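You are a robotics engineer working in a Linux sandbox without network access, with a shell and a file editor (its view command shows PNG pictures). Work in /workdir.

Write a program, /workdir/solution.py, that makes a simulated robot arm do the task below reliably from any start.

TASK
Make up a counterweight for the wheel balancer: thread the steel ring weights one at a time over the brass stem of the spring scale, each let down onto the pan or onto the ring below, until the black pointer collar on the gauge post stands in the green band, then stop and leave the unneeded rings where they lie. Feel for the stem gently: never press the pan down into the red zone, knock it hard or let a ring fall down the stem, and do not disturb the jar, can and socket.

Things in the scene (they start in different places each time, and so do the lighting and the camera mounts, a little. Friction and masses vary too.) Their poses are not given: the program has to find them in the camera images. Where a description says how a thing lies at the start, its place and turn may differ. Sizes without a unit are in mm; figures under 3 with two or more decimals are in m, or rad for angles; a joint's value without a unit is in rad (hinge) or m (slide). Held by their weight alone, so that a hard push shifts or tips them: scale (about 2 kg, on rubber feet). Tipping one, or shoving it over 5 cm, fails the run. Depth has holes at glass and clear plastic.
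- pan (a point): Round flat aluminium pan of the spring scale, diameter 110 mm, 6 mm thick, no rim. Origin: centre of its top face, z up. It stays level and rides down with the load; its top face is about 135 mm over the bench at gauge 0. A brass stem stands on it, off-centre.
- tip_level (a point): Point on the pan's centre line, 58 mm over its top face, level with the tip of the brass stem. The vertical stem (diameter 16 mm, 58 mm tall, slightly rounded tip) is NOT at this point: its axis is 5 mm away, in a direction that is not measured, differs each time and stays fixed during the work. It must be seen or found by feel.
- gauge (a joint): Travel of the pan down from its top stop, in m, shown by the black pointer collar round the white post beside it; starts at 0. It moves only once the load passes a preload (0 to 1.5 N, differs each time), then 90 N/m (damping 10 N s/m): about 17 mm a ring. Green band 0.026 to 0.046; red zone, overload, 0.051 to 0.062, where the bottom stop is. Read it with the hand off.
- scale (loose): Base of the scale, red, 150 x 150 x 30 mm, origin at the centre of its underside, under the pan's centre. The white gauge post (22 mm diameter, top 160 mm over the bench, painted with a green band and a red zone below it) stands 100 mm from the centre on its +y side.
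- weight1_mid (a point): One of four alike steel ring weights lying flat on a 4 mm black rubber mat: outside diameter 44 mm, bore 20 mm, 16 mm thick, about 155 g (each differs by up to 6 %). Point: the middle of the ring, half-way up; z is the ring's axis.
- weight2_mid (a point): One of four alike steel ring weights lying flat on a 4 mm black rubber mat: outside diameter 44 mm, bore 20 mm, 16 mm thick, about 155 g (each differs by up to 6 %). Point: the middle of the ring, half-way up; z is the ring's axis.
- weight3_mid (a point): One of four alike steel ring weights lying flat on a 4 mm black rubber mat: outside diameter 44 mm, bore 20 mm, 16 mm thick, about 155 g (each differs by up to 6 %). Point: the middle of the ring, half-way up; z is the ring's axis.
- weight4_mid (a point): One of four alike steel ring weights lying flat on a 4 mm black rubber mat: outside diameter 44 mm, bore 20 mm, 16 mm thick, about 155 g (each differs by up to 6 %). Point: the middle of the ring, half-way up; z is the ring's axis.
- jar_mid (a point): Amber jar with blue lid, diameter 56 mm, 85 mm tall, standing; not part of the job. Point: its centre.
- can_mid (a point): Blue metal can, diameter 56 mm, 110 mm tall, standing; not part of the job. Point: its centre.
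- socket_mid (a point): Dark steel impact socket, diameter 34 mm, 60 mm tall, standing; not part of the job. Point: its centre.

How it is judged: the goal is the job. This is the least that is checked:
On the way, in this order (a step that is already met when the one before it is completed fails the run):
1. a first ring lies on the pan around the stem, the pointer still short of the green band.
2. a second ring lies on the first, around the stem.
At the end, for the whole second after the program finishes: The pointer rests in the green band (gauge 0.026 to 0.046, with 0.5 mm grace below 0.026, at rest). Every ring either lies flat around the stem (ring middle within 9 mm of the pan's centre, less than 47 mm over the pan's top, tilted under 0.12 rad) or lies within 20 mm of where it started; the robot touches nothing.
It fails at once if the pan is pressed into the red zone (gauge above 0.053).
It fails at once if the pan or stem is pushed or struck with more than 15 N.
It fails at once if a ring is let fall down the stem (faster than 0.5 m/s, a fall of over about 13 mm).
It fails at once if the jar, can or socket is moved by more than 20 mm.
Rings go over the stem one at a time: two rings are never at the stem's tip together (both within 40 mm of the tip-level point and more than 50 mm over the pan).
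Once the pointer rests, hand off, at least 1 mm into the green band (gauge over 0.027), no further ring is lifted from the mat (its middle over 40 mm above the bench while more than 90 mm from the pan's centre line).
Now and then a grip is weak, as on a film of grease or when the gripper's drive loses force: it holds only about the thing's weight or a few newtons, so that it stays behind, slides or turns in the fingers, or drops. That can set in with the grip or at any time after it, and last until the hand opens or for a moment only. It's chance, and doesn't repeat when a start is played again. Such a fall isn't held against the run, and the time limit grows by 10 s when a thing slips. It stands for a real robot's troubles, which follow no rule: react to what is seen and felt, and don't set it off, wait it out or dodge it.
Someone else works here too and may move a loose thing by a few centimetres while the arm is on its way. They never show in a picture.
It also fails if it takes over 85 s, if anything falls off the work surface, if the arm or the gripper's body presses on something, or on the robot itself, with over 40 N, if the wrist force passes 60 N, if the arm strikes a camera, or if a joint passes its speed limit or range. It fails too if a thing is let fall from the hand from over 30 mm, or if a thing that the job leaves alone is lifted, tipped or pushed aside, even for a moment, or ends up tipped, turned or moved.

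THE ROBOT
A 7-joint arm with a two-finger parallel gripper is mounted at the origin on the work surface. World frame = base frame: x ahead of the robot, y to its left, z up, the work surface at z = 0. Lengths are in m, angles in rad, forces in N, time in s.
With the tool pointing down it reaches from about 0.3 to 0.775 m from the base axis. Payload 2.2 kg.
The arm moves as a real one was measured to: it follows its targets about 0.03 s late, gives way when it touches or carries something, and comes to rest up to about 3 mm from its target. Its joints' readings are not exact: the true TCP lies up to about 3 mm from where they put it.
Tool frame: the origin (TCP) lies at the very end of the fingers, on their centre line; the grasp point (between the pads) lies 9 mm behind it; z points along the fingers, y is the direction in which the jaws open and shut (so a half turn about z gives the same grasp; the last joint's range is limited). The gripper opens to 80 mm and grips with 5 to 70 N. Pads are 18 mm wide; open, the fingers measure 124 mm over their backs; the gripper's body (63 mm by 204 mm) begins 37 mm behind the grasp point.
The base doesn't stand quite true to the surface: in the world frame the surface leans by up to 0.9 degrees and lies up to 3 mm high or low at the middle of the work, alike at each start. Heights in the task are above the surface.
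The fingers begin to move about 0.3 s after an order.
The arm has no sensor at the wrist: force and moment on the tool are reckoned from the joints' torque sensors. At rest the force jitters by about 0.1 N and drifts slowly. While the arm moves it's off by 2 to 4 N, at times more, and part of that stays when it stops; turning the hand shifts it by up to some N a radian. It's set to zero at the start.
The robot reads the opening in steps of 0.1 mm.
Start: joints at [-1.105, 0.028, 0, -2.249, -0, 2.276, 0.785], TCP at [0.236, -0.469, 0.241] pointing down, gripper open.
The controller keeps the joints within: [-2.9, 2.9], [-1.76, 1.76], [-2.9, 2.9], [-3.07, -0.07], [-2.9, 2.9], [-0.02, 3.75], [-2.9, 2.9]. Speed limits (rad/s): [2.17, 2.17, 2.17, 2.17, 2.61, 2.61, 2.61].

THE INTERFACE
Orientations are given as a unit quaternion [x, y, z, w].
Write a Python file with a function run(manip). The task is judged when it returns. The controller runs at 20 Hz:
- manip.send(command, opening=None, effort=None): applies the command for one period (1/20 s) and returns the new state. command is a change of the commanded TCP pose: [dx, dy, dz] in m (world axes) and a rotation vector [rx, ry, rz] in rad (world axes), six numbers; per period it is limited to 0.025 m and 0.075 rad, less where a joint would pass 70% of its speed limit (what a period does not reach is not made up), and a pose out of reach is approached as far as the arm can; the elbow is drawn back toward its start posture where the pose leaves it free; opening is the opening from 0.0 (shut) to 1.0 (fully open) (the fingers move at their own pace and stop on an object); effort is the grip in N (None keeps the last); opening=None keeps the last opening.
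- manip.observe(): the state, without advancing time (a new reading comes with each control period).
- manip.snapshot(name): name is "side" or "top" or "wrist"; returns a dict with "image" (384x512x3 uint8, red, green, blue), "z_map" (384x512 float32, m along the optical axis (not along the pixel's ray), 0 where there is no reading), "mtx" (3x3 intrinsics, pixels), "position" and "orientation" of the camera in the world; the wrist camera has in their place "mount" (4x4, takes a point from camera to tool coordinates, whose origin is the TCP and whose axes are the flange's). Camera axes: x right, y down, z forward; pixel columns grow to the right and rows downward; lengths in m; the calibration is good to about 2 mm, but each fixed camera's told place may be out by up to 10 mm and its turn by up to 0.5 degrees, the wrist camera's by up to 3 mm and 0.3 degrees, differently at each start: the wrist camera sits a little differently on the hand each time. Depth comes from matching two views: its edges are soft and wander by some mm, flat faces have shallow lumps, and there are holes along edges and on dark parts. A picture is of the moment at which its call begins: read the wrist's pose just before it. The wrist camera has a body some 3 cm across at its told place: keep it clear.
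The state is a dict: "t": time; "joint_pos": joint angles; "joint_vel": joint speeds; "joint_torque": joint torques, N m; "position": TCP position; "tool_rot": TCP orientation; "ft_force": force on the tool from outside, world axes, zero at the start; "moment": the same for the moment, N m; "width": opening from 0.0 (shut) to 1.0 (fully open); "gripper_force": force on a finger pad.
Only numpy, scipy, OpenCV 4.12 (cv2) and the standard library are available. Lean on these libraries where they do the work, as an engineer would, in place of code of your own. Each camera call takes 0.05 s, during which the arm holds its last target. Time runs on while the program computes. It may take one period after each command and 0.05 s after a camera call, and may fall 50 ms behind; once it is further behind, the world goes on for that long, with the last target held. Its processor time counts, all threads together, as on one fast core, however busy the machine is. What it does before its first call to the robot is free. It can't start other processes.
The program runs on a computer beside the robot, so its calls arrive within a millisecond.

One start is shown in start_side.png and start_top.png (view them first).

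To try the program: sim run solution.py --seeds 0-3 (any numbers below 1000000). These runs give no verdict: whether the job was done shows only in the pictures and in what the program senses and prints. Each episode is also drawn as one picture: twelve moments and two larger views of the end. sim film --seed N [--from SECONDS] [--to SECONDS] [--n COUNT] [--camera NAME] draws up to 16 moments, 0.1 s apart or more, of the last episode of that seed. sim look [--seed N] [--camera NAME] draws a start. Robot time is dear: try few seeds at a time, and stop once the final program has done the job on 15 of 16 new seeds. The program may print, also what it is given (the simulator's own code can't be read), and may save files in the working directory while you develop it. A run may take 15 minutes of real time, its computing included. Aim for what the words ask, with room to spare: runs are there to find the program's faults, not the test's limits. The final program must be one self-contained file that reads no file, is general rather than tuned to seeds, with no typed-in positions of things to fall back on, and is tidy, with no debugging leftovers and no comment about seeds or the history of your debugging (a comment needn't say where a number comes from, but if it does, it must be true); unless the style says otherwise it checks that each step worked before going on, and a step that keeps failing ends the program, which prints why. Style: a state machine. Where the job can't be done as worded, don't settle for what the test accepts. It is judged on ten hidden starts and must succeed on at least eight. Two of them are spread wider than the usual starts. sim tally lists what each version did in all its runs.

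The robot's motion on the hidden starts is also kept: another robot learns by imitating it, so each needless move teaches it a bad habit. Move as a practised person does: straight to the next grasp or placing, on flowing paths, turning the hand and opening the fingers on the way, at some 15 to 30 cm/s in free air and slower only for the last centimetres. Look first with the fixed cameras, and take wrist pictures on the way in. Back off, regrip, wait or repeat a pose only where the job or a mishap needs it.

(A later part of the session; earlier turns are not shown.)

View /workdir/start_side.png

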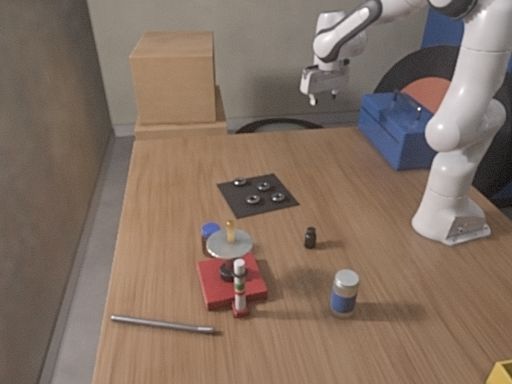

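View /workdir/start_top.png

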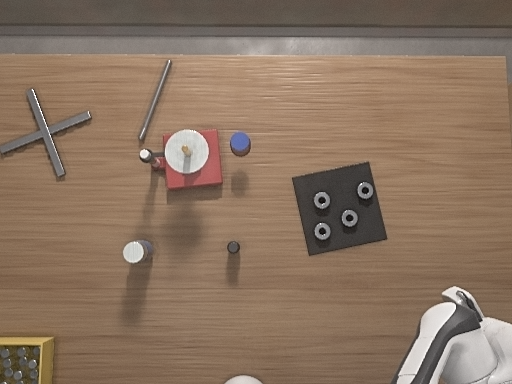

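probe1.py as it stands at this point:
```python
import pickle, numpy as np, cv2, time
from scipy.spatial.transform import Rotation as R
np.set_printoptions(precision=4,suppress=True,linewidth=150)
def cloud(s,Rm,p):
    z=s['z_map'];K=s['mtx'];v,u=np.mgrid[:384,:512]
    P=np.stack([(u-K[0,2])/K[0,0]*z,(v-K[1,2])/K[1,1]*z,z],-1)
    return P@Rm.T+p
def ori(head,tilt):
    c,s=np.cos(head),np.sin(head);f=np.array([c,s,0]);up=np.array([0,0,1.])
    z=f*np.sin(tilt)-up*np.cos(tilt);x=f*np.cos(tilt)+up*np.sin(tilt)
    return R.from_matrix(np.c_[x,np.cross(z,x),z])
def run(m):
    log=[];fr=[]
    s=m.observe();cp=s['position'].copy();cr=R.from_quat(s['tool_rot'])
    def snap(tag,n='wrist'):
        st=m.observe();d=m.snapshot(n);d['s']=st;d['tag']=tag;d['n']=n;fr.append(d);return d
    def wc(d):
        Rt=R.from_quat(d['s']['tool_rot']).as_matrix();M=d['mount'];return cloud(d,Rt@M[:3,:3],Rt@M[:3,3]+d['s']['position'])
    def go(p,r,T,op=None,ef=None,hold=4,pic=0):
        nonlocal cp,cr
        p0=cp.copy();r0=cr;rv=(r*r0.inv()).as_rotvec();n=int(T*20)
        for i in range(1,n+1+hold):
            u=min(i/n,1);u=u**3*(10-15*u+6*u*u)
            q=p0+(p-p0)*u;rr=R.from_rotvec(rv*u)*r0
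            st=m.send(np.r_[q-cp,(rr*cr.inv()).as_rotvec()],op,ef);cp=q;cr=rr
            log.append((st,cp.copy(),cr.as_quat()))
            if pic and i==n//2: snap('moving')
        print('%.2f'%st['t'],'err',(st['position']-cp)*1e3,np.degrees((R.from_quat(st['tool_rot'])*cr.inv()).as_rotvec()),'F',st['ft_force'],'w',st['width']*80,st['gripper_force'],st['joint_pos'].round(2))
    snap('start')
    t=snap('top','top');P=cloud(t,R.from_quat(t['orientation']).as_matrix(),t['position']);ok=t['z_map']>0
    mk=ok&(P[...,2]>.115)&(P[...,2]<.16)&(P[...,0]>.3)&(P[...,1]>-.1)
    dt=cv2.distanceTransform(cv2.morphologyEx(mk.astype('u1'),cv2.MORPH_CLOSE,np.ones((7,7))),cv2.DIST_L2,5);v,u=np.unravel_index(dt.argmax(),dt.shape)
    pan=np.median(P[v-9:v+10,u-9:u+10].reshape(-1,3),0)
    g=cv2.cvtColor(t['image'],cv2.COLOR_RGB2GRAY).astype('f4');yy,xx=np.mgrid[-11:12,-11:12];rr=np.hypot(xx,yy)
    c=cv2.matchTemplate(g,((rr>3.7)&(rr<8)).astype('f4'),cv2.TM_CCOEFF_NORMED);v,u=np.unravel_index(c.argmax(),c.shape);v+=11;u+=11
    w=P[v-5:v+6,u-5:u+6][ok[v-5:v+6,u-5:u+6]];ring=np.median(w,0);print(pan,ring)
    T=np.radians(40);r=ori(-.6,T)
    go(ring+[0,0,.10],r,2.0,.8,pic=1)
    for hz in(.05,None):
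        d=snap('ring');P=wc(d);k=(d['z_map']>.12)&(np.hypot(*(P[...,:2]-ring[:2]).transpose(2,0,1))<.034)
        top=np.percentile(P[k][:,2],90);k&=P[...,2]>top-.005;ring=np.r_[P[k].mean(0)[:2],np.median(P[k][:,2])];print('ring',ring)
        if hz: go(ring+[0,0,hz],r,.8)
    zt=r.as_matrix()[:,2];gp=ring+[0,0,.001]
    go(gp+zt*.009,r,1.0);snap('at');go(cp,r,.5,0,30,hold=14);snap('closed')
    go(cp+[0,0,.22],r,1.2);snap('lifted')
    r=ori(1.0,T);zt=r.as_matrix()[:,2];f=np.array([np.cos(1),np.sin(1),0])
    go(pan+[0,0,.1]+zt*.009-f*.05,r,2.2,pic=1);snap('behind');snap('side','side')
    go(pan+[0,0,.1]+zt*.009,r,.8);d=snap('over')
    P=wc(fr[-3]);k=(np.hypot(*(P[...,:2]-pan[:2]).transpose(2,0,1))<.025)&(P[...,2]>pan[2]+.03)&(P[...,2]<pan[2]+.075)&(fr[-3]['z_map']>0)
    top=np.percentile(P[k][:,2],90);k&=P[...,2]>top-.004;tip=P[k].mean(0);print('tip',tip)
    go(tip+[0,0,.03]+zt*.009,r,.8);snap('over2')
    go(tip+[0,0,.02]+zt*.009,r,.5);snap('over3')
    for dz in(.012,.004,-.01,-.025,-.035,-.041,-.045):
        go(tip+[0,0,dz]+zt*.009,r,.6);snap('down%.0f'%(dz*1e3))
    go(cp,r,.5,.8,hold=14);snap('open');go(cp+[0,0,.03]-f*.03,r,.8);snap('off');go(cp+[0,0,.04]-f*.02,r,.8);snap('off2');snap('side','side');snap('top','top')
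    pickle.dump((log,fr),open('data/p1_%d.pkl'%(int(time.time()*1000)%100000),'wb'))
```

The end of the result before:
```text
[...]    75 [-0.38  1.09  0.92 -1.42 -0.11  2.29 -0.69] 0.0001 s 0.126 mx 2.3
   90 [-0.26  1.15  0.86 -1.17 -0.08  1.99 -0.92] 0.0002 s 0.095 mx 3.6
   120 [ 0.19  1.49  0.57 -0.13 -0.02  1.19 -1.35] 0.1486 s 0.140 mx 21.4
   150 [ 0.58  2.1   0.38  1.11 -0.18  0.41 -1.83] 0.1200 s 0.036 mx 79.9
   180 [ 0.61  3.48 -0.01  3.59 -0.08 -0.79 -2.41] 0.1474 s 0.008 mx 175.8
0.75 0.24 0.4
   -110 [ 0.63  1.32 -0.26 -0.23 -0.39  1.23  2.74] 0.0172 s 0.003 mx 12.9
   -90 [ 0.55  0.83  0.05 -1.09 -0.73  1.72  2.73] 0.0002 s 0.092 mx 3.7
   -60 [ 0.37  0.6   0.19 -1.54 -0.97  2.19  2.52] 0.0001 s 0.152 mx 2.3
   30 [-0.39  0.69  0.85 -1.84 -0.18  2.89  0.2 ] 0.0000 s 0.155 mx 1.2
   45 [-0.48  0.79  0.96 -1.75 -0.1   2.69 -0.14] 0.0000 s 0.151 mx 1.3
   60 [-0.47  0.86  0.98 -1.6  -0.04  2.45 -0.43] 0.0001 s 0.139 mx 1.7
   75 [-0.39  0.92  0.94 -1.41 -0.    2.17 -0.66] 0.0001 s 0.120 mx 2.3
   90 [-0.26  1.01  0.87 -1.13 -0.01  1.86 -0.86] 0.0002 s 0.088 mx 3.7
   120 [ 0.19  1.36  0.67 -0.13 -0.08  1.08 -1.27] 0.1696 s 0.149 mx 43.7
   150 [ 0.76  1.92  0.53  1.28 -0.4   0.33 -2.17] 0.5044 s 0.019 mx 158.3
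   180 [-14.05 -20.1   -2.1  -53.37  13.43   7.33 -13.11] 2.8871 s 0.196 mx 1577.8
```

```bash
cd /workdir; python3 - <<'E'
s=open('probe1.py').read()
s=s.replace("""            st=m.send(np.r_[q-cp,(rr*cr.inv()).as_rotvec()],op,ef);cp=q;cr=rr
""","""            dl=np.r_[q-ep,(rr*er.inv()).as_rotvec()]
            st=m.send(dl,op,ef);cp=q;cr=rr
            k=.25 if ef is None else 0
            ep=q+k*(st['position']+.7*dl[:3]-q);er=R.from_rotvec(k*((R.from_quat(st['tool_rot'])*rr.inv()).as_rotvec()+.7*dl[3:]))*rr
""").replace("nonlocal cp,cr","nonlocal cp,cr,ep,er").replace("    def snap(","    ep=cp.copy();er=cr\n    def snap(")
s=s.replace("T=np.radians(40);r=ori(-.6,T)","T=np.radians(38);r=ori(np.arctan2(ring[1],ring[0])+1.6,T)").replace("r,2.0,.8,pic=1","r,2.6,.8,pic=1")
s=s.replace("r=ori(1.0,T)","hd=np.arctan2(pan[1],pan[0])+1.3;r=ori(hd,T)").replace("np.cos(1),np.sin(1)","np.cos(hd),np.sin(hd)").replace("r,2.2,pic","r,2.8,pic").replace("p1_","p2_")
open('probe2.py','w').write(s)
E
sim run probe2.py --seeds 2
cat > v4.py <<'E'
import pickle,glob,cv2,numpy as np,sys,os
log,fr=pickle.load(open(max(glob.glob('data/p2*'),key=os.path.getmtime),'rb'))
ims=[]
for d in fr[2:]:
    im=d['image'][...,::-1].copy();cv2.putText(im,d['tag'],(5,20),0,.6,(0,255,255),2);ims.append(im)
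while len(ims)%12: ims.append(ims[0]*0)
for k in range(2): cv2.imwrite('m%d.png'%k,np.vstack([np.hstack(ims[k*12+i:k*12+i+4]) for i in(0,4,8)]))
E
python3 v4.py
```

View /workdir/m0.png

View /workdir/m1.png

```text
seed 2: ran (24.7 s)
  peaks (forces smoothed over 0.04 s; joint_speed as a share of its limit): {'wrist_N': 34.4, 'joint_speed': 0.63}; upsets: ['scale was moved 19 mm at 13.7 s']
  printed:
    [0.6574 0.18   0.146 ] [ 0.5612 -0.1324  0.0185]
    2.95 err [-0.011  -0.8711  0.3339] [ 0.095   0.0522 -0.1804] F [-1.7536  0.7018 -0.4944] w 63.975155279503106 0.0 [-0.76  0.5   0.38 -2.01  0.61  2.23 -1.43]
    ring [ 0.5486 -0.1347  0.0159]
    4.00 err [ 0.307  -0.0025  0.8365] [-0.0383 -0.0214 -0.0096] F [-2.0545  0.8561  2.1274] w 63.975155279503106 0.0 [-0.75  0.59  0.37 -2.03  0.62  2.32 -1.5 ]
    ring [ 0.5482 -0.1344  0.016 ]
    5.25 err [ 0.5897 -0.3341  0.6329] [-0.0066 -0.0582 -0.0293] F [-1.6182  0.6149  0.7711] w 63.975155279503106 0.0 [-0.74  0.72  0.36 -1.99  0.63  2.41 -1.55]
    6.50 err [ 0.5019 -0.181   0.4924] [ 0.0195 -0.0866  0.0307] F [-2.3622  0.6321  1.2335] w 43.1960248447205 29.99783366918564 [-0.74  0.73  0.36 -1.99  0.63  2.41 -1.55]
    7.95 err [ 0.2476  0.6921 -1.2366] [-0.0051  0.0319  0.0346] F [-2.1584 -0.274  -1.0695] w 43.1960248447205 29.995481707155704 [-0.77  0.27  0.37 -2.03  0.63  2.04 -1.35]
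    11.05 err [-0.0028  0.2862 -0.0935] [-0.1279  0.067   0.0681] F [-1.5377 -0.7064 -1.359 ] w 43.1960248447205 29.996735751628876 [-0.29  0.48  0.4  -1.74  0.58  2.15 -1.05]
    12.15 err [ 0.2005 -0.7352  0.0188] [ 0.0398  0.0185 -0.0269] F [-1.5752  0.4378 -0.7828] w 43.1960248447205 29.995534121990204 [-0.21  0.49  0.39 -1.73  0.6   2.2  -1.  ]
    tip [0.6522 0.1814 0.1915]
    13.20 err [ 0.0373 -0.0296  0.2201] [-0.006  -0.0244 -0.0209] F [-2.5997  0.0106 -0.8827] w 43.1960248447205 29.995254278182983 [-0.19  0.51  0.38 -1.76  0.62  2.24 -1.04]
    13.95 err [0.6594 0.1288 0.2707] [ 0.0069 -0.1519 -0.0309] F [-0.3954  0.2305 -1.8244] w 43.1960248447205 29.995635151863098 [-0.18  0.52  0.37 -1.76  0.63  2.26 -1.05]
    14.80 err [0.0492 0.1122 0.1483] [ 0.0074 -0.0208 -0.0046] F [-2.0051  0.9768 -0.2223] w 43.1960248447205 29.9990801140666 [-0.18  0.53  0.37 -1.77  0.63  2.27 -1.06]
    15.65 err [ 0.2851  0.0659 -0.3204] [ 0.0205 -0.0001  0.005 ] F [-1.8025  1.7113  2.2815] w 43.1960248447205 30.001270920038223 [-0.17  0.55  0.36 -1.77  0.64  2.28 -1.07]
    16.50 err [ 0.4503  0.102  -0.0083] [ 0.0063 -0.1284 -0.0149] F [-0.8179  0.0668  1.3687] w 43.1960248447205 30.007321424782276 [-0.17  0.57  0.36 -1.77  0.64  2.3  -1.09]
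    17.35 err [0.2277 0.6716 1.773 ] [ 0.121  -0.0195 -0.0105] F [-3.2863  1.7378  7.2131] w 43.1960248447205 30.02777349203825 [-0.17  0.59  0.36 -1.77  0.65  2.32 -1.11]
    18.20 err [ 1.6496  3.5788 -9.2103] [-0.0592 -0.2788 -0.2227] F [ 3.4869 11.4636 10.5467] w 43.70782608695652 30.035564455320127 [-0.16  0.63  0.37 -1.76  0.65  2.36 -1.12]
    19.05 err [-1.2437 -0.8034 -1.3852] [-0.1398  0.142   0.057 ] F [-1.4466  8.9844  2.5982] w 43.70782608695652 30.00073342351243 [-0.17  0.62  0.37 -1.77  0.64  2.34 -1.12]
    19.90 err [-0.1694 -0.1688 -0.774 ] [0.025  0.0242 0.0325] F [-5.1035  6.423   0.5138] w 43.60546583850932 29.999578777933493 [-0.17  0.63  0.37 -1.77  0.64  2.35 -1.13]
    21.15 err [-0.0029 -0.0783  0.0874] [-0.0025 -0.0037  0.004 ] F [-1.9204  1.0363  0.2275] w 63.975155279503106 0.0 [-0.18  0.63  0.37 -1.77  0.64  2.35 -1.12]
    22.20 err [-0.1458  0.4642 -0.4403] [-0.0314  0.0153  0.0083] F [-1.4478  0.264  -0.0697] w 63.975155279503106 0.0 [-0.22  0.57  0.37 -1.78  0.63  2.28 -1.13]
    23.25 err [-0.1125  0.198  -0.7817] [0.0037 0.0301 0.0206] F [-2.6065  1.1603  1.5068] w 63.975155279503106 0.0 [-0.25  0.5   0.35 -1.77  0.62  2.19 -1.11]
seed 2 drawn, picture: /workdir/pics/film_10_2.png
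1 run
```

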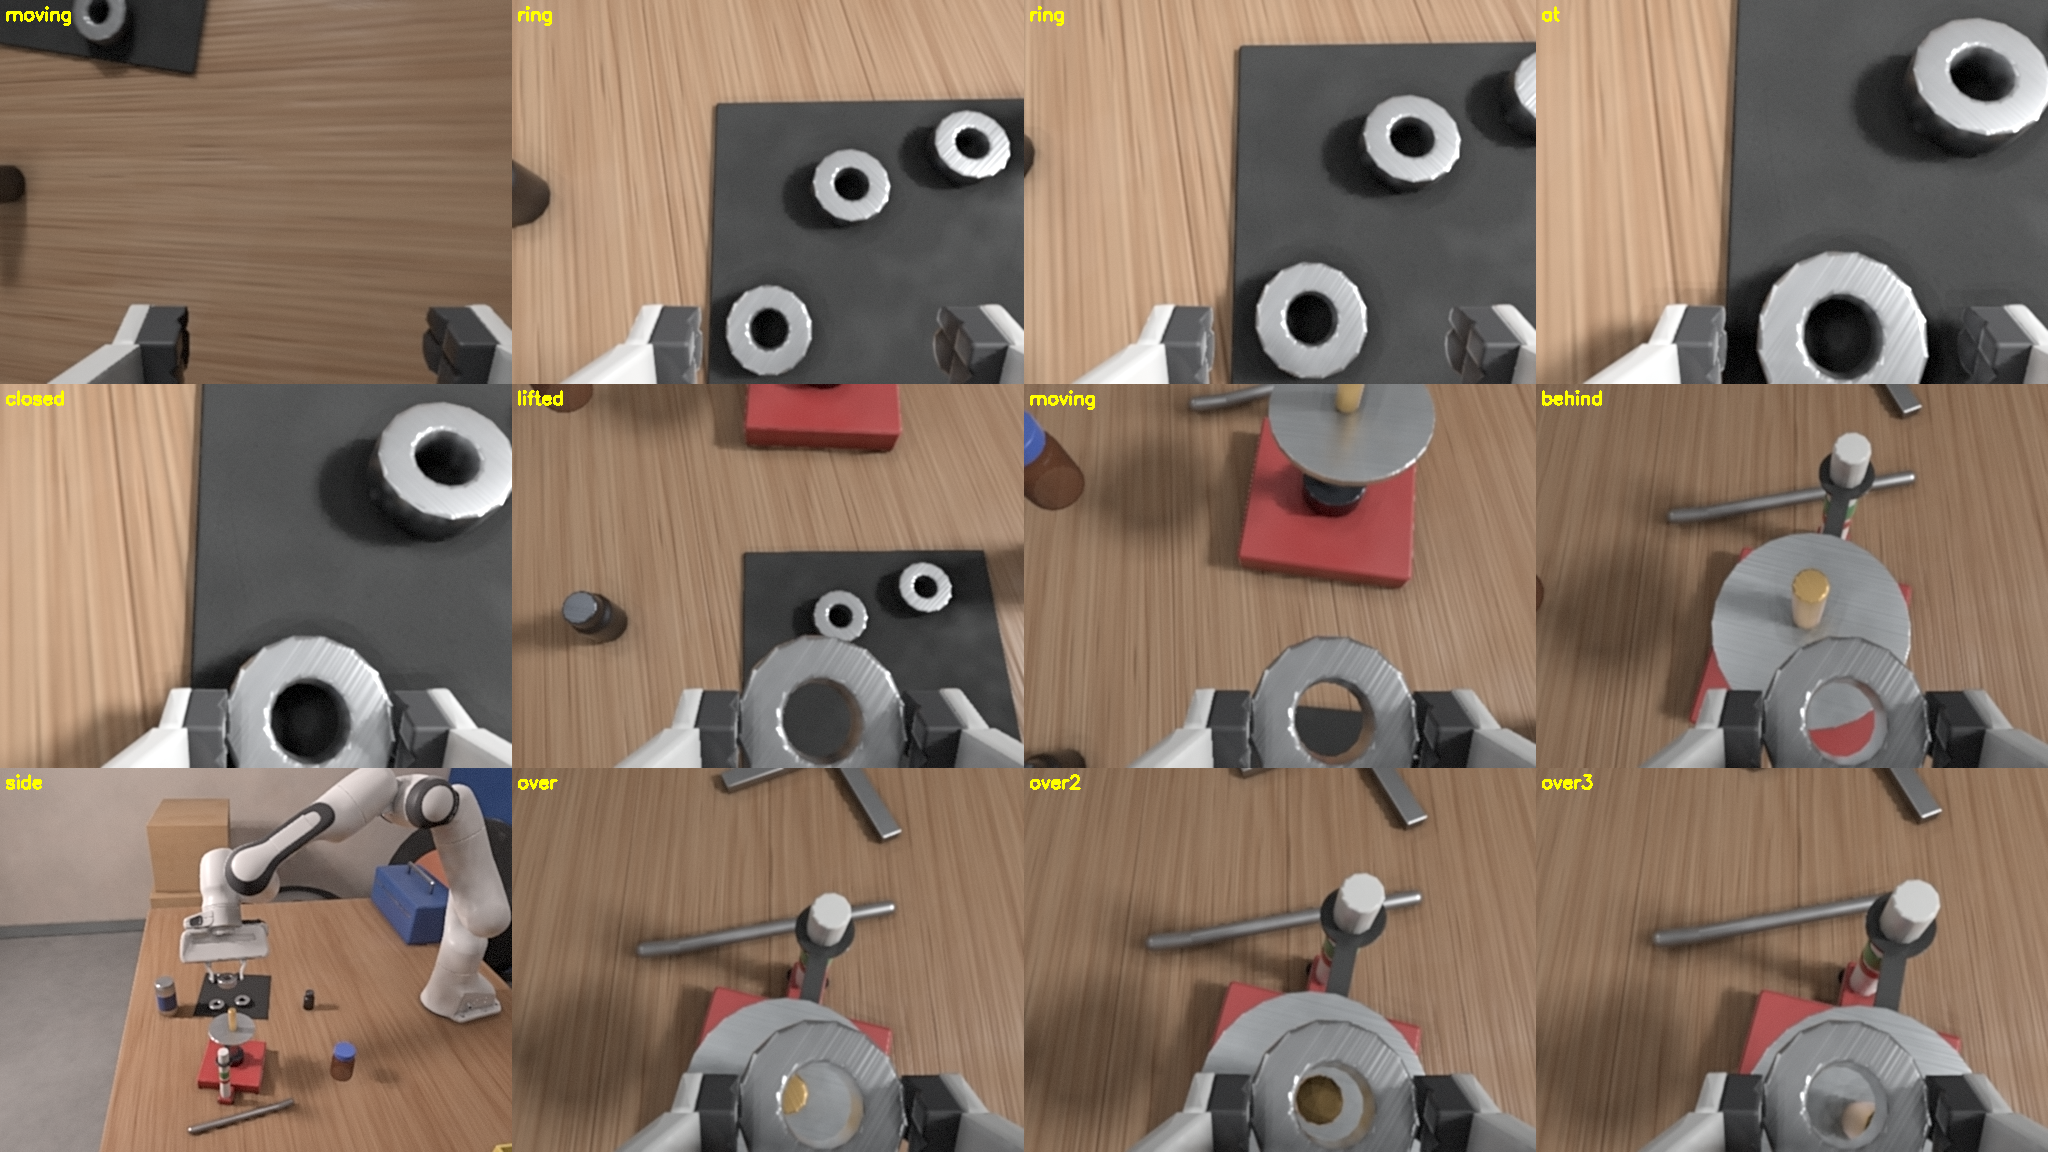

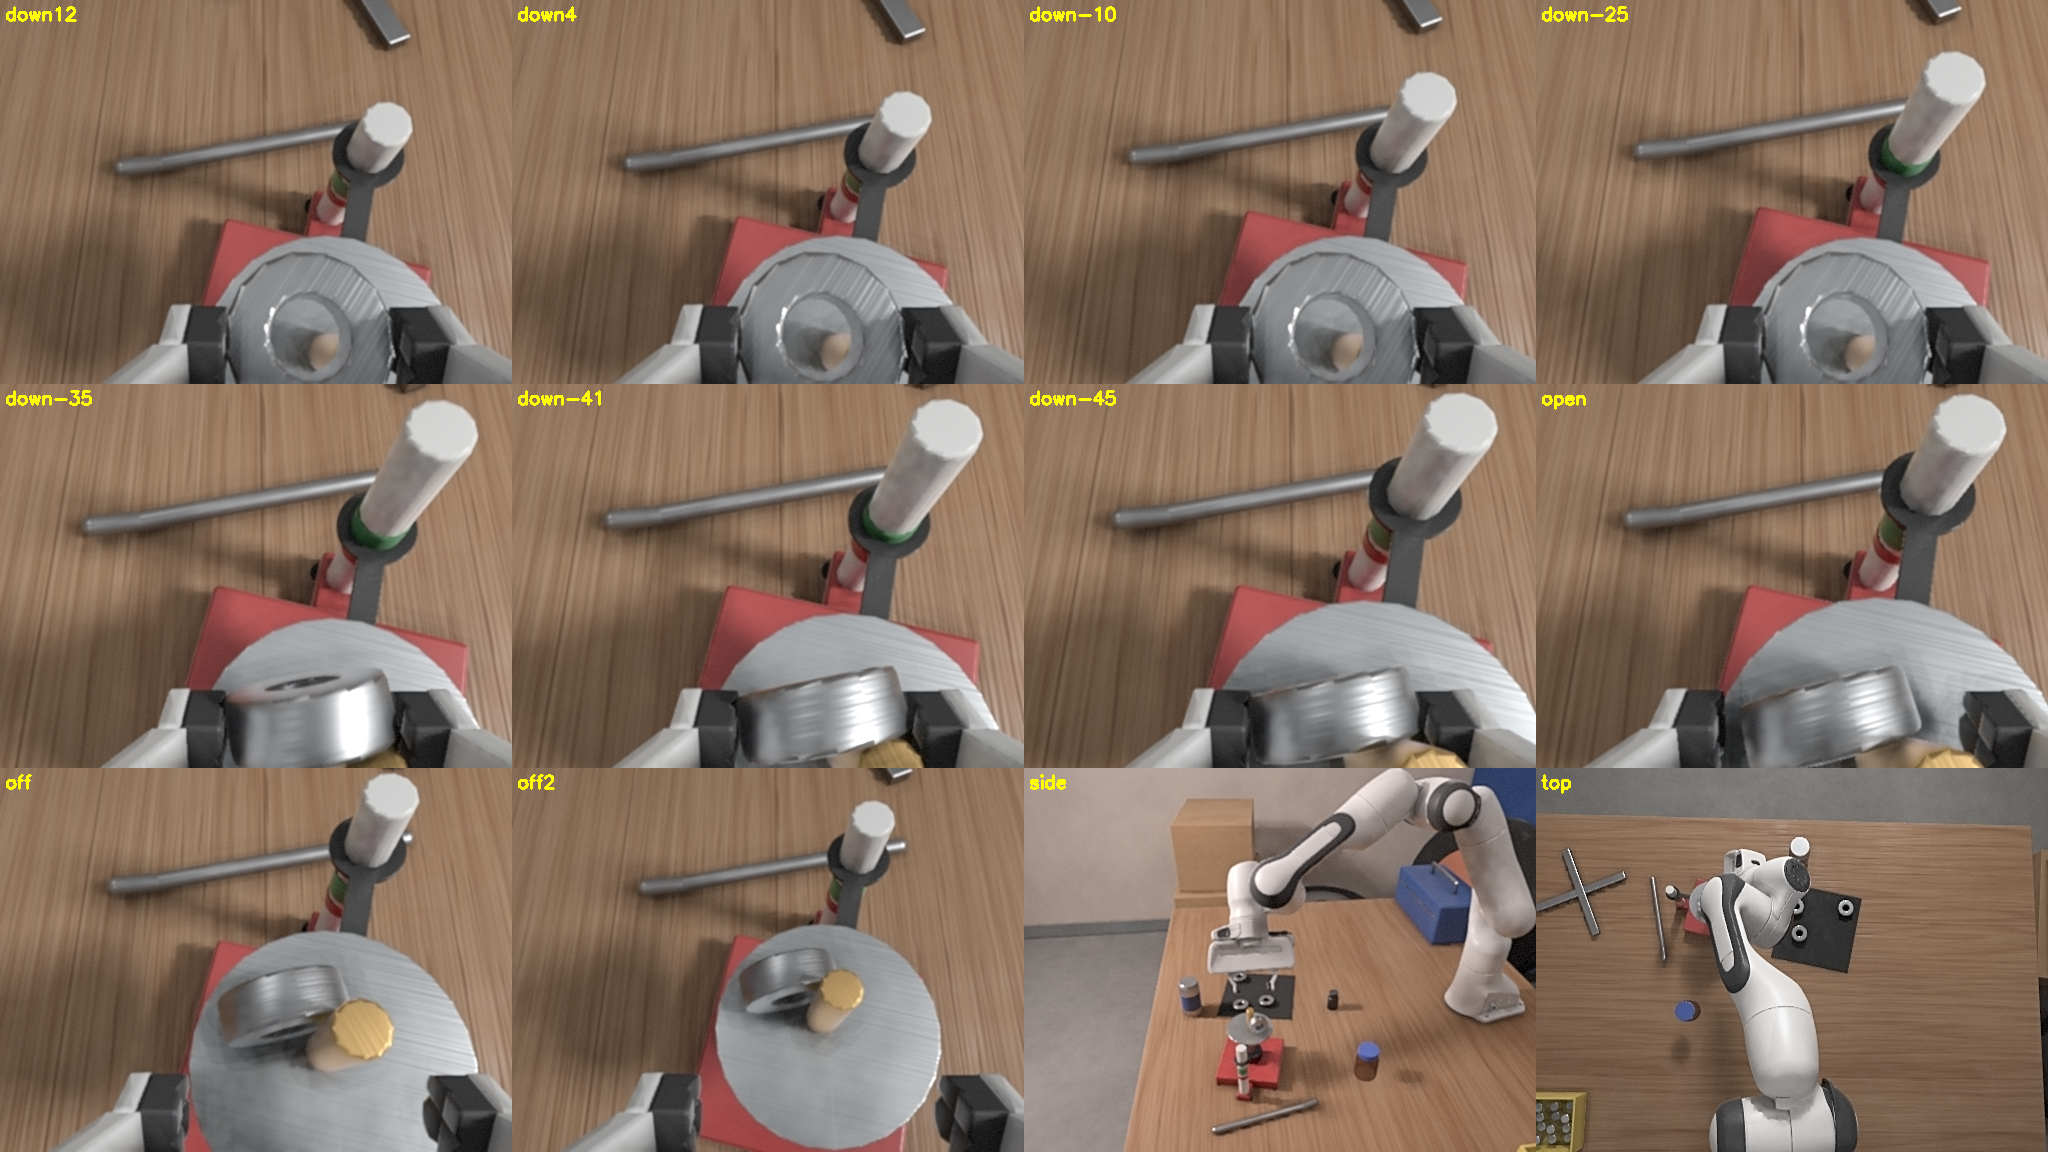

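```bash
cd /workdir; cat > v5.py <<'E'
import pickle,glob,cv2,numpy as np,sys,os
from scipy.spatial.transform import Rotation as R
np.set_printoptions(precision=2,suppress=True,linewidth=190)
log,fr=pickle.load(open(max(glob.glob('data/p2*'),key=os.path.getmtime),'rb'))
def cloud(s,Rm,p):
    z=s['z_map'];K=s['mtx'];v,u=np.mgrid[:384,:512]
    P=np.stack([(u-K[0,2])/K[0,0]*z,(v-K[1,2])/K[1,1]*z,z],-1)
    return P@Rm.T+p
def wc(d):
    Rt=R.from_quat(d['s']['tool_rot']).as_matrix();M=d['mount'];return cloud(d,Rt@M[:3,:3],Rt@M[:3,3]+d['s']['position'])
def col(h,lo,hi,ok):
    c=cv2.applyColorMap(np.clip((h-lo)/(hi-lo)*255,0,255).astype('u1'),cv2.COLORMAP_TURBO);c[~ok]=0;return c
ims=[]
for i,lo,hi in((3,-.005,.025),(5,-.005,.03),(8,.12,.26),(9,.12,.26),(11,.12,.26),(12,.12,.26),(14,.12,.22),(22,.11,.2)):
    d=fr[i];c=col(wc(d)[...,2],lo,hi,d['z_map']>0);e=cv2.Canny(d['image'],60,140)>0;c[e]=255;ims.append(c)
cv2.imwrite('m0.png',np.vstack([np.hstack(ims[i:i+4]) for i in(0,4)]))
for s,p,q in log:
    if 5.2<s['t']<7.2 or 13.2<s['t']<17 or 19.9<s['t']<20.8: print('%.2f'%s['t'],(s['position']-p)*1e3,'%.1f'%(s['position'][2]*1e3),s['ft_force'],'%.1f %.1f'%(s['width']*80,s['gripper_force']))
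E
python3 v5.py
```

View /workdir/m0.png

```text
5.25 [ 0.59 -0.33  0.63] 10.5 [-1.62  0.61  0.77] 64.0 0.0
5.35 [ 0.61 -0.37  0.66] 10.5 [-1.76  0.64  1.  ] 64.0 0.0
5.40 [ 0.55 -0.28  0.6 ] 10.5 [-1.85  0.74  1.09] 64.0 0.0
5.45 [ 0.52 -0.27  0.56] 10.4 [-1.9   0.9   0.94] 64.0 0.0
5.50 [ 0.53 -0.23  0.52] 10.4 [-2.07  0.76  1.04] 64.0 0.0
5.55 [ 0.51 -0.29  0.51] 10.4 [-2.13  0.78  1.03] 64.0 0.0
5.60 [ 0.49 -0.27  0.49] 10.4 [-2.12  0.92  1.09] 64.0 0.0
5.65 [ 0.48 -0.26  0.49] 10.4 [-2.1   0.95  1.08] 61.8 0.0
5.70 [ 0.5  -0.24  0.49] 10.4 [-2.06  0.85  1.31] 57.8 0.0
5.75 [ 0.48 -0.26  0.49] 10.4 [-2.16  0.73  1.25] 53.2 0.0
5.80 [ 0.52 -0.26  0.51] 10.4 [-2.13  0.81  1.42] 48.4 0.0
5.85 [ 0.45 -0.19  0.44] 10.3 [-0.47  0.43  2.48] 43.6 22.2
5.90 [ 0.47 -0.2   0.43] 10.3 [-2.56  1.15  2.33] 43.2 30.0
5.95 [ 0.47 -0.19  0.45] 10.3 [-2.76  0.96  2.35] 43.2 30.0
6.00 [ 0.48 -0.21  0.45] 10.3 [-2.73  0.91  2.4 ] 43.2 30.0
6.05 [ 0.46 -0.22  0.43] 10.3 [-2.86  0.95  2.17] 43.2 30.0
6.10 [ 0.46 -0.23  0.44] 10.3 [-2.43  1.14  1.61] 43.2 30.0
6.15 [ 0.48 -0.25  0.48] 10.4 [-2.24  1.03  1.52] 43.2 30.0
6.20 [ 0.48 -0.23  0.46] 10.3 [-2.06  0.98  1.5 ] 43.2 30.0
6.25 [ 0.5  -0.18  0.48] 10.4 [-1.98  0.86  1.42] 43.2 30.0
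6.30 [ 0.48 -0.18  0.46] 10.3 [-1.83  0.68  1.38] 43.2 30.0
6.35 [ 0.48 -0.2   0.46] 10.3 [-1.95  0.71  1.51] 43.2 30.0
6.40 [ 0.5  -0.17  0.48] 10.4 [-2.05  0.67  1.52] 43.2 30.0
6.45 [ 0.48 -0.21  0.47] 10.3 [-2.16  0.76  1.5 ] 43.2 30.0
6.50 [ 0.5  -0.18  0.49] 10.4 [-2.36  0.63  1.23] 43.2 30.0
6.60 [ 0.46 -0.2   0.31] 10.3 [-2.41  0.66  1.07] 43.2 30.0
6.65 [ 0.49 -0.19 -0.62] 10.4 [-2.26  0.75  0.45] 43.2 30.0
6.70 [ 0.58 -0.16 -2.89] 10.5 [-1.83  0.49 -1.26] 43.2 30.0
6.75 [ 0.85 -0.15 -6.13] 11.6 [-0.87  1.12 -2.39] 43.2 30.0
6.80 [ 1.21 -0.29 -9.09] 15.0 [-0.97 -0.02 -4.4 ] 43.2 30.0
6.85 [  1.56  -0.23 -10.48] 22.2 [-1.4   1.42 -4.23] 43.2 30.0
6.90 [  1.8   -0.28 -10.06] 33.3 [-3.15  0.43 -5.47] 43.2 30.0
6.95 [ 1.97 -0.44 -8.43] 47.6 [-1.78  1.18 -1.69] 43.2 30.0
7.00 [ 1.87 -0.64 -6.72] 63.7 [-2.37 -1.28 -1.32] 43.2 30.0
7.05 [ 1.38 -0.64 -5.98] 80.1 [-1.84 -0.25 -1.6 ] 43.2 30.0
7.10 [ 0.62 -0.41 -6.62] 96.1 [-2.89  0.56 -1.15] 43.2 30.0
7.15 [-0.05 -0.07 -8.22] 111.7 [-1.7   0.44 -1.13] 43.2 30.0
13.30 [ 0.   -0.02  0.19] 214.5 [-2.56  0.03 -0.48] 43.2 30.0
13.35 [-0.   -0.04  0.57] 214.4 [-2.43 -0.27 -0.66] 43.2 30.0
13.40 [-0.03 -0.06  1.27] 214.0 [-2.81 -0.79 -0.  ] 43.2 30.0
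13.45 [-0.11 -0.01  1.93] 213.1 [-3.52 -0.39 -0.02] 43.2 30.0
13.50 [-0.09 -0.03  2.04] 211.4 [-3.01  0.49  0.46] 43.2 30.0
13.55 [-0.04 -0.04  1.47] 209.0 [-2.87  0.77 -0.28] 43.2 30.0
13.60 [ 0.03 -0.08  0.39] 206.4 [-1.23  1.11 -1.54] 43.2 30.0
13.65 [ 0.11 -0.02 -0.75] 204.2 [ 0.21  1.8  -2.02] 43.2 30.0
13.70 [ 0.21  0.02 -1.37] 203.1 [-0.36  0.62 -2.39] 43.2 30.0
13.75 [ 0.25  0.15 -1.34] 203.0 [-0.62  0.8  -2.18] 43.2 30.0
13.80 [ 0.41  0.18 -0.79] 203.6 [-0.2   0.52 -2.21] 43.2 30.0
13.85 [ 0.53  0.15 -0.19] 204.2 [-0.17 -0.35 -1.67] 43.2 30.0
13.90 [0.61 0.16 0.19] 204.6 [-0.39  0.35 -1.43] 43.2 30.0
13.95 [0.66 0.13 0.27] 204.6 [-0.4   0.23 -1.82] 43.2 30.0
14.05 [0.54 0.08 0.08] 204.4 [-0.75  0.51 -2.45] 43.2 30.0
14.10 [0.46 0.07 0.27] 204.4 [-0.79  0.48 -2.12] 43.2 30.0
14.15 [0.29 0.04 0.61] 204.2 [-0.3   0.63 -1.72] 43.2 30.0
14.20 [ 0.05 -0.01  1.14] 203.8 [-0.46  0.63 -1.39] 43.2 30.0
14.25 [-0.35 -0.14  1.58] 203.2 [-0.54  0.29 -1.63] 43.2 30.0
14.30 [-0.8  -0.13  1.82] 202.2 [-1.84  1.8  -0.38] 43.2 30.0
14.35 [-0.95 -0.11  1.78] 200.9 [-2.09  0.34 -0.1 ] 43.2 30.0
14.40 [-0.72 -0.06  1.6 ] 199.7 [-1.93  0.82  1.61] 43.2 30.0
14.45 [-0.42 -0.08  1.18] 198.4 [-2.32  0.54  0.22] 43.2 30.0
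14.50 [-0.29 -0.06  0.54] 197.2 [-1.86 -0.08 -0.16] 43.2 30.0
14.55 [-0.24 -0.06  0.01] 196.4 [-2.19  0.64  0.09] 43.2 30.0
14.60 [-0.22 -0.02 -0.18] 196.2 [-1.99  1.46  0.6 ] 43.2 30.0
14.65 [-0.14  0.   -0.11] 196.3 [-1.48  1.06  0.76] 43.2 30.0
14.70 [0.   0.02 0.06] 196.4 [-1.69  0.63  0.16] 43.2 30.0
14.75 [0.09 0.1  0.17] 196.5 [-1.51  0.93 -0.11] 43.2 30.0
14.80 [0.05 0.11 0.15] 196.5 [-2.01  0.98 -0.22] 43.2 30.0
14.90 [0.04 0.13 0.09] 196.4 [-1.84  0.93  0.02] 43.2 30.0
14.95 [0.08 0.07 0.34] 196.4 [-1.76  1.13 -0.05] 43.2 30.0
15.00 [0.04 0.05 0.78] 196.3 [-2.01  1.42  0.16] 43.2 30.0
15.05 [0.03 0.04 1.43] 196.1 [-1.85  1.83  0.76] 43.2 30.0
15.10 [0.   0.04 1.89] 195.5 [-2.73  2.    0.81] 43.2 30.0
15.15 [0.03 0.08 1.95] 194.3 [-3.29  0.82  1.69] 43.2 30.0
15.20 [0.08 0.07 1.54] 192.7 [-3.37  0.6   1.32] 43.2 30.0
15.25 [0.1  0.07 0.82] 190.9 [-1.13  0.67  0.87] 43.2 30.0
15.30 [0.14 0.08 0.1 ] 189.3 [-1.83  1.4   0.41] 43.2 30.0
15.35 [ 0.21  0.04 -0.32] 188.3 [-1.82  1.42  0.73] 43.2 30.0
15.40 [ 0.23  0.08 -0.39] 188.0 [-1.27  1.31  1.54] 43.2 30.0
15.45 [ 0.29  0.11 -0.27] 188.1 [-1.5   1.34  2.3 ] 43.2 30.0
15.50 [ 0.3   0.1  -0.31] 188.1 [-1.67  1.63  2.37] 43.2 30.0
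15.55 [ 0.29  0.11 -0.29] 188.1 [-1.67  1.63  2.41] 43.2 30.0
15.60 [ 0.31  0.1  -0.31] 188.1 [-1.84  1.65  2.43] 43.2 30.0
15.65 [ 0.29  0.07 -0.32] 188.1 [-1.8   1.71  2.28] 43.2 30.0
15.75 [ 0.32  0.06 -0.18] 188.1 [-2.03  1.49  2.17] 43.2 30.0
15.80 [0.33 0.09 0.29] 188.2 [-1.88  1.68  2.26] 43.2 30.0
15.85 [0.28 0.07 1.13] 188.1 [-1.61  2.12  2.69] 43.2 30.0
15.90 [0.17 0.05 2.31] 187.7 [-1.27  2.66  3.25] 43.2 30.0
15.95 [-0.03 -0.05  3.19] 186.7 [-2.    1.58  4.  ] 43.2 30.0
16.00 [-0.2  -0.06  3.45] 184.8 [-2.02  0.23  5.29] 43.2 30.0
16.05 [-0.23 -0.09  2.86] 182.1 [-2.43  0.83  3.97] 43.2 30.0
16.10 [-0.17 -0.15  1.63] 178.9 [-1.46  1.6   2.82] 43.2 30.0
16.15 [-0.18 -0.13  0.17] 176.0 [-1.13  0.16  1.52] 43.2 30.0
16.20 [-0.16 -0.09 -0.84] 174.0 [0.17 0.56 2.1 ] 43.2 30.0
16.25 [-0.15 -0.1  -1.16] 173.3 [-0.03 -0.53  1.37] 43.2 30.0
16.30 [ 0.07 -0.07 -0.78] 173.6 [-1.12 -0.36  2.05] 43.2 30.0
16.35 [ 0.34  0.04 -0.35] 174.0 [-1.54  0.13  1.97] 43.2 30.0
16.40 [ 0.49  0.1  -0.05] 174.3 [-1.58 -0.11  1.51] 43.2 30.0
16.45 [0.46 0.12 0.04] 174.4 [-1.27  0.19  1.41] 43.2 30.0
16.50 [ 0.45  0.1  -0.01] 174.4 [-0.82  0.07  1.37] 43.2 30.0
16.60 [0.43 0.1  0.08] 174.4 [-0.97  0.17  1.61] 43.2 30.0
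16.65 [0.38 0.12 0.5 ] 174.3 [-0.59  0.2   1.5 ] 43.2 30.0
16.70 [0.36 0.04 1.48] 174.3 [-0.21  0.39  1.72] 43.2 30.0
16.75 [0.26 0.05 2.73] 174.0 [-0.66 -0.47  2.27] 43.2 30.0
16.80 [-0.02  0.06  3.66] 172.8 [-1.04  0.31  2.5 ] 43.2 30.0
16.85 [-0.39  0.01  3.72] 170.6 [-1.34  0.33  3.62] 43.2 30.0
16.90 [-0.48 -0.12  2.92] 167.5 [-2.05  0.29  5.24] 43.2 30.0
16.95 [-0.39 -0.03  1.62] 164.1 [-1.62 -0.32  3.98] 43.2 30.0
20.00 [-0.11 -0.15 -0.59] 138.8 [-4.71  6.65 -0.02] 43.6 30.0
20.05 [-0.11 -0.14 -0.53] 138.8 [-4.98  6.25 -0.19] 43.6 30.0
20.10 [-0.08 -0.13 -0.47] 138.9 [-5.27  6.26 -0.11] 43.6 30.0
20.15 [-0.05 -0.11 -0.34] 139.0 [-5.33  6.01 -0.18] 43.6 30.0
20.20 [-0.01 -0.08 -0.2 ] 139.2 [-5.65  6.18 -0.36] 43.6 30.0
20.25 [-0.01 -0.05 -0.11] 139.3 [-5.4   6.24 -0.46] 43.6 30.0
20.30 [ 0.38 -0.54 -0.01] 139.4 [-3.62  1.85 -0.43] 45.9 0.1
20.35 [ 1.44 -2.44  0.12] 139.5 [-1.93 -0.13 -0.55] 49.8 0.0
20.40 [ 1.97 -4.32  0.17] 139.5 [-1.76 -0.06 -0.43] 54.5 0.1
20.45 [ 1.72 -4.87  0.07] 139.4 [-1.86 -0.94  0.17] 59.3 0.1
20.50 [ 1.07 -3.88  0.13] 139.5 [-1.8   0.08  0.35] 62.3 0.0
20.55 [ 0.68 -2.3   0.38] 139.8 [-1.08 -0.66  0.14] 63.5 0.0
20.60 [ 0.25 -0.79  0.45] 139.8 [-1.89  0.22  0.46] 63.8 0.0
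20.65 [0.06 0.12 0.42] 139.8 [-1.98  0.82  0.24] 64.0 0.0
20.70 [0.13 0.25 0.48] 139.9 [-1.75  0.48  0.54] 64.0 0.0
20.75 [0.24 0.09 0.48] 139.9 [-2.41  0.18  0.24] 64.0 0.0
```

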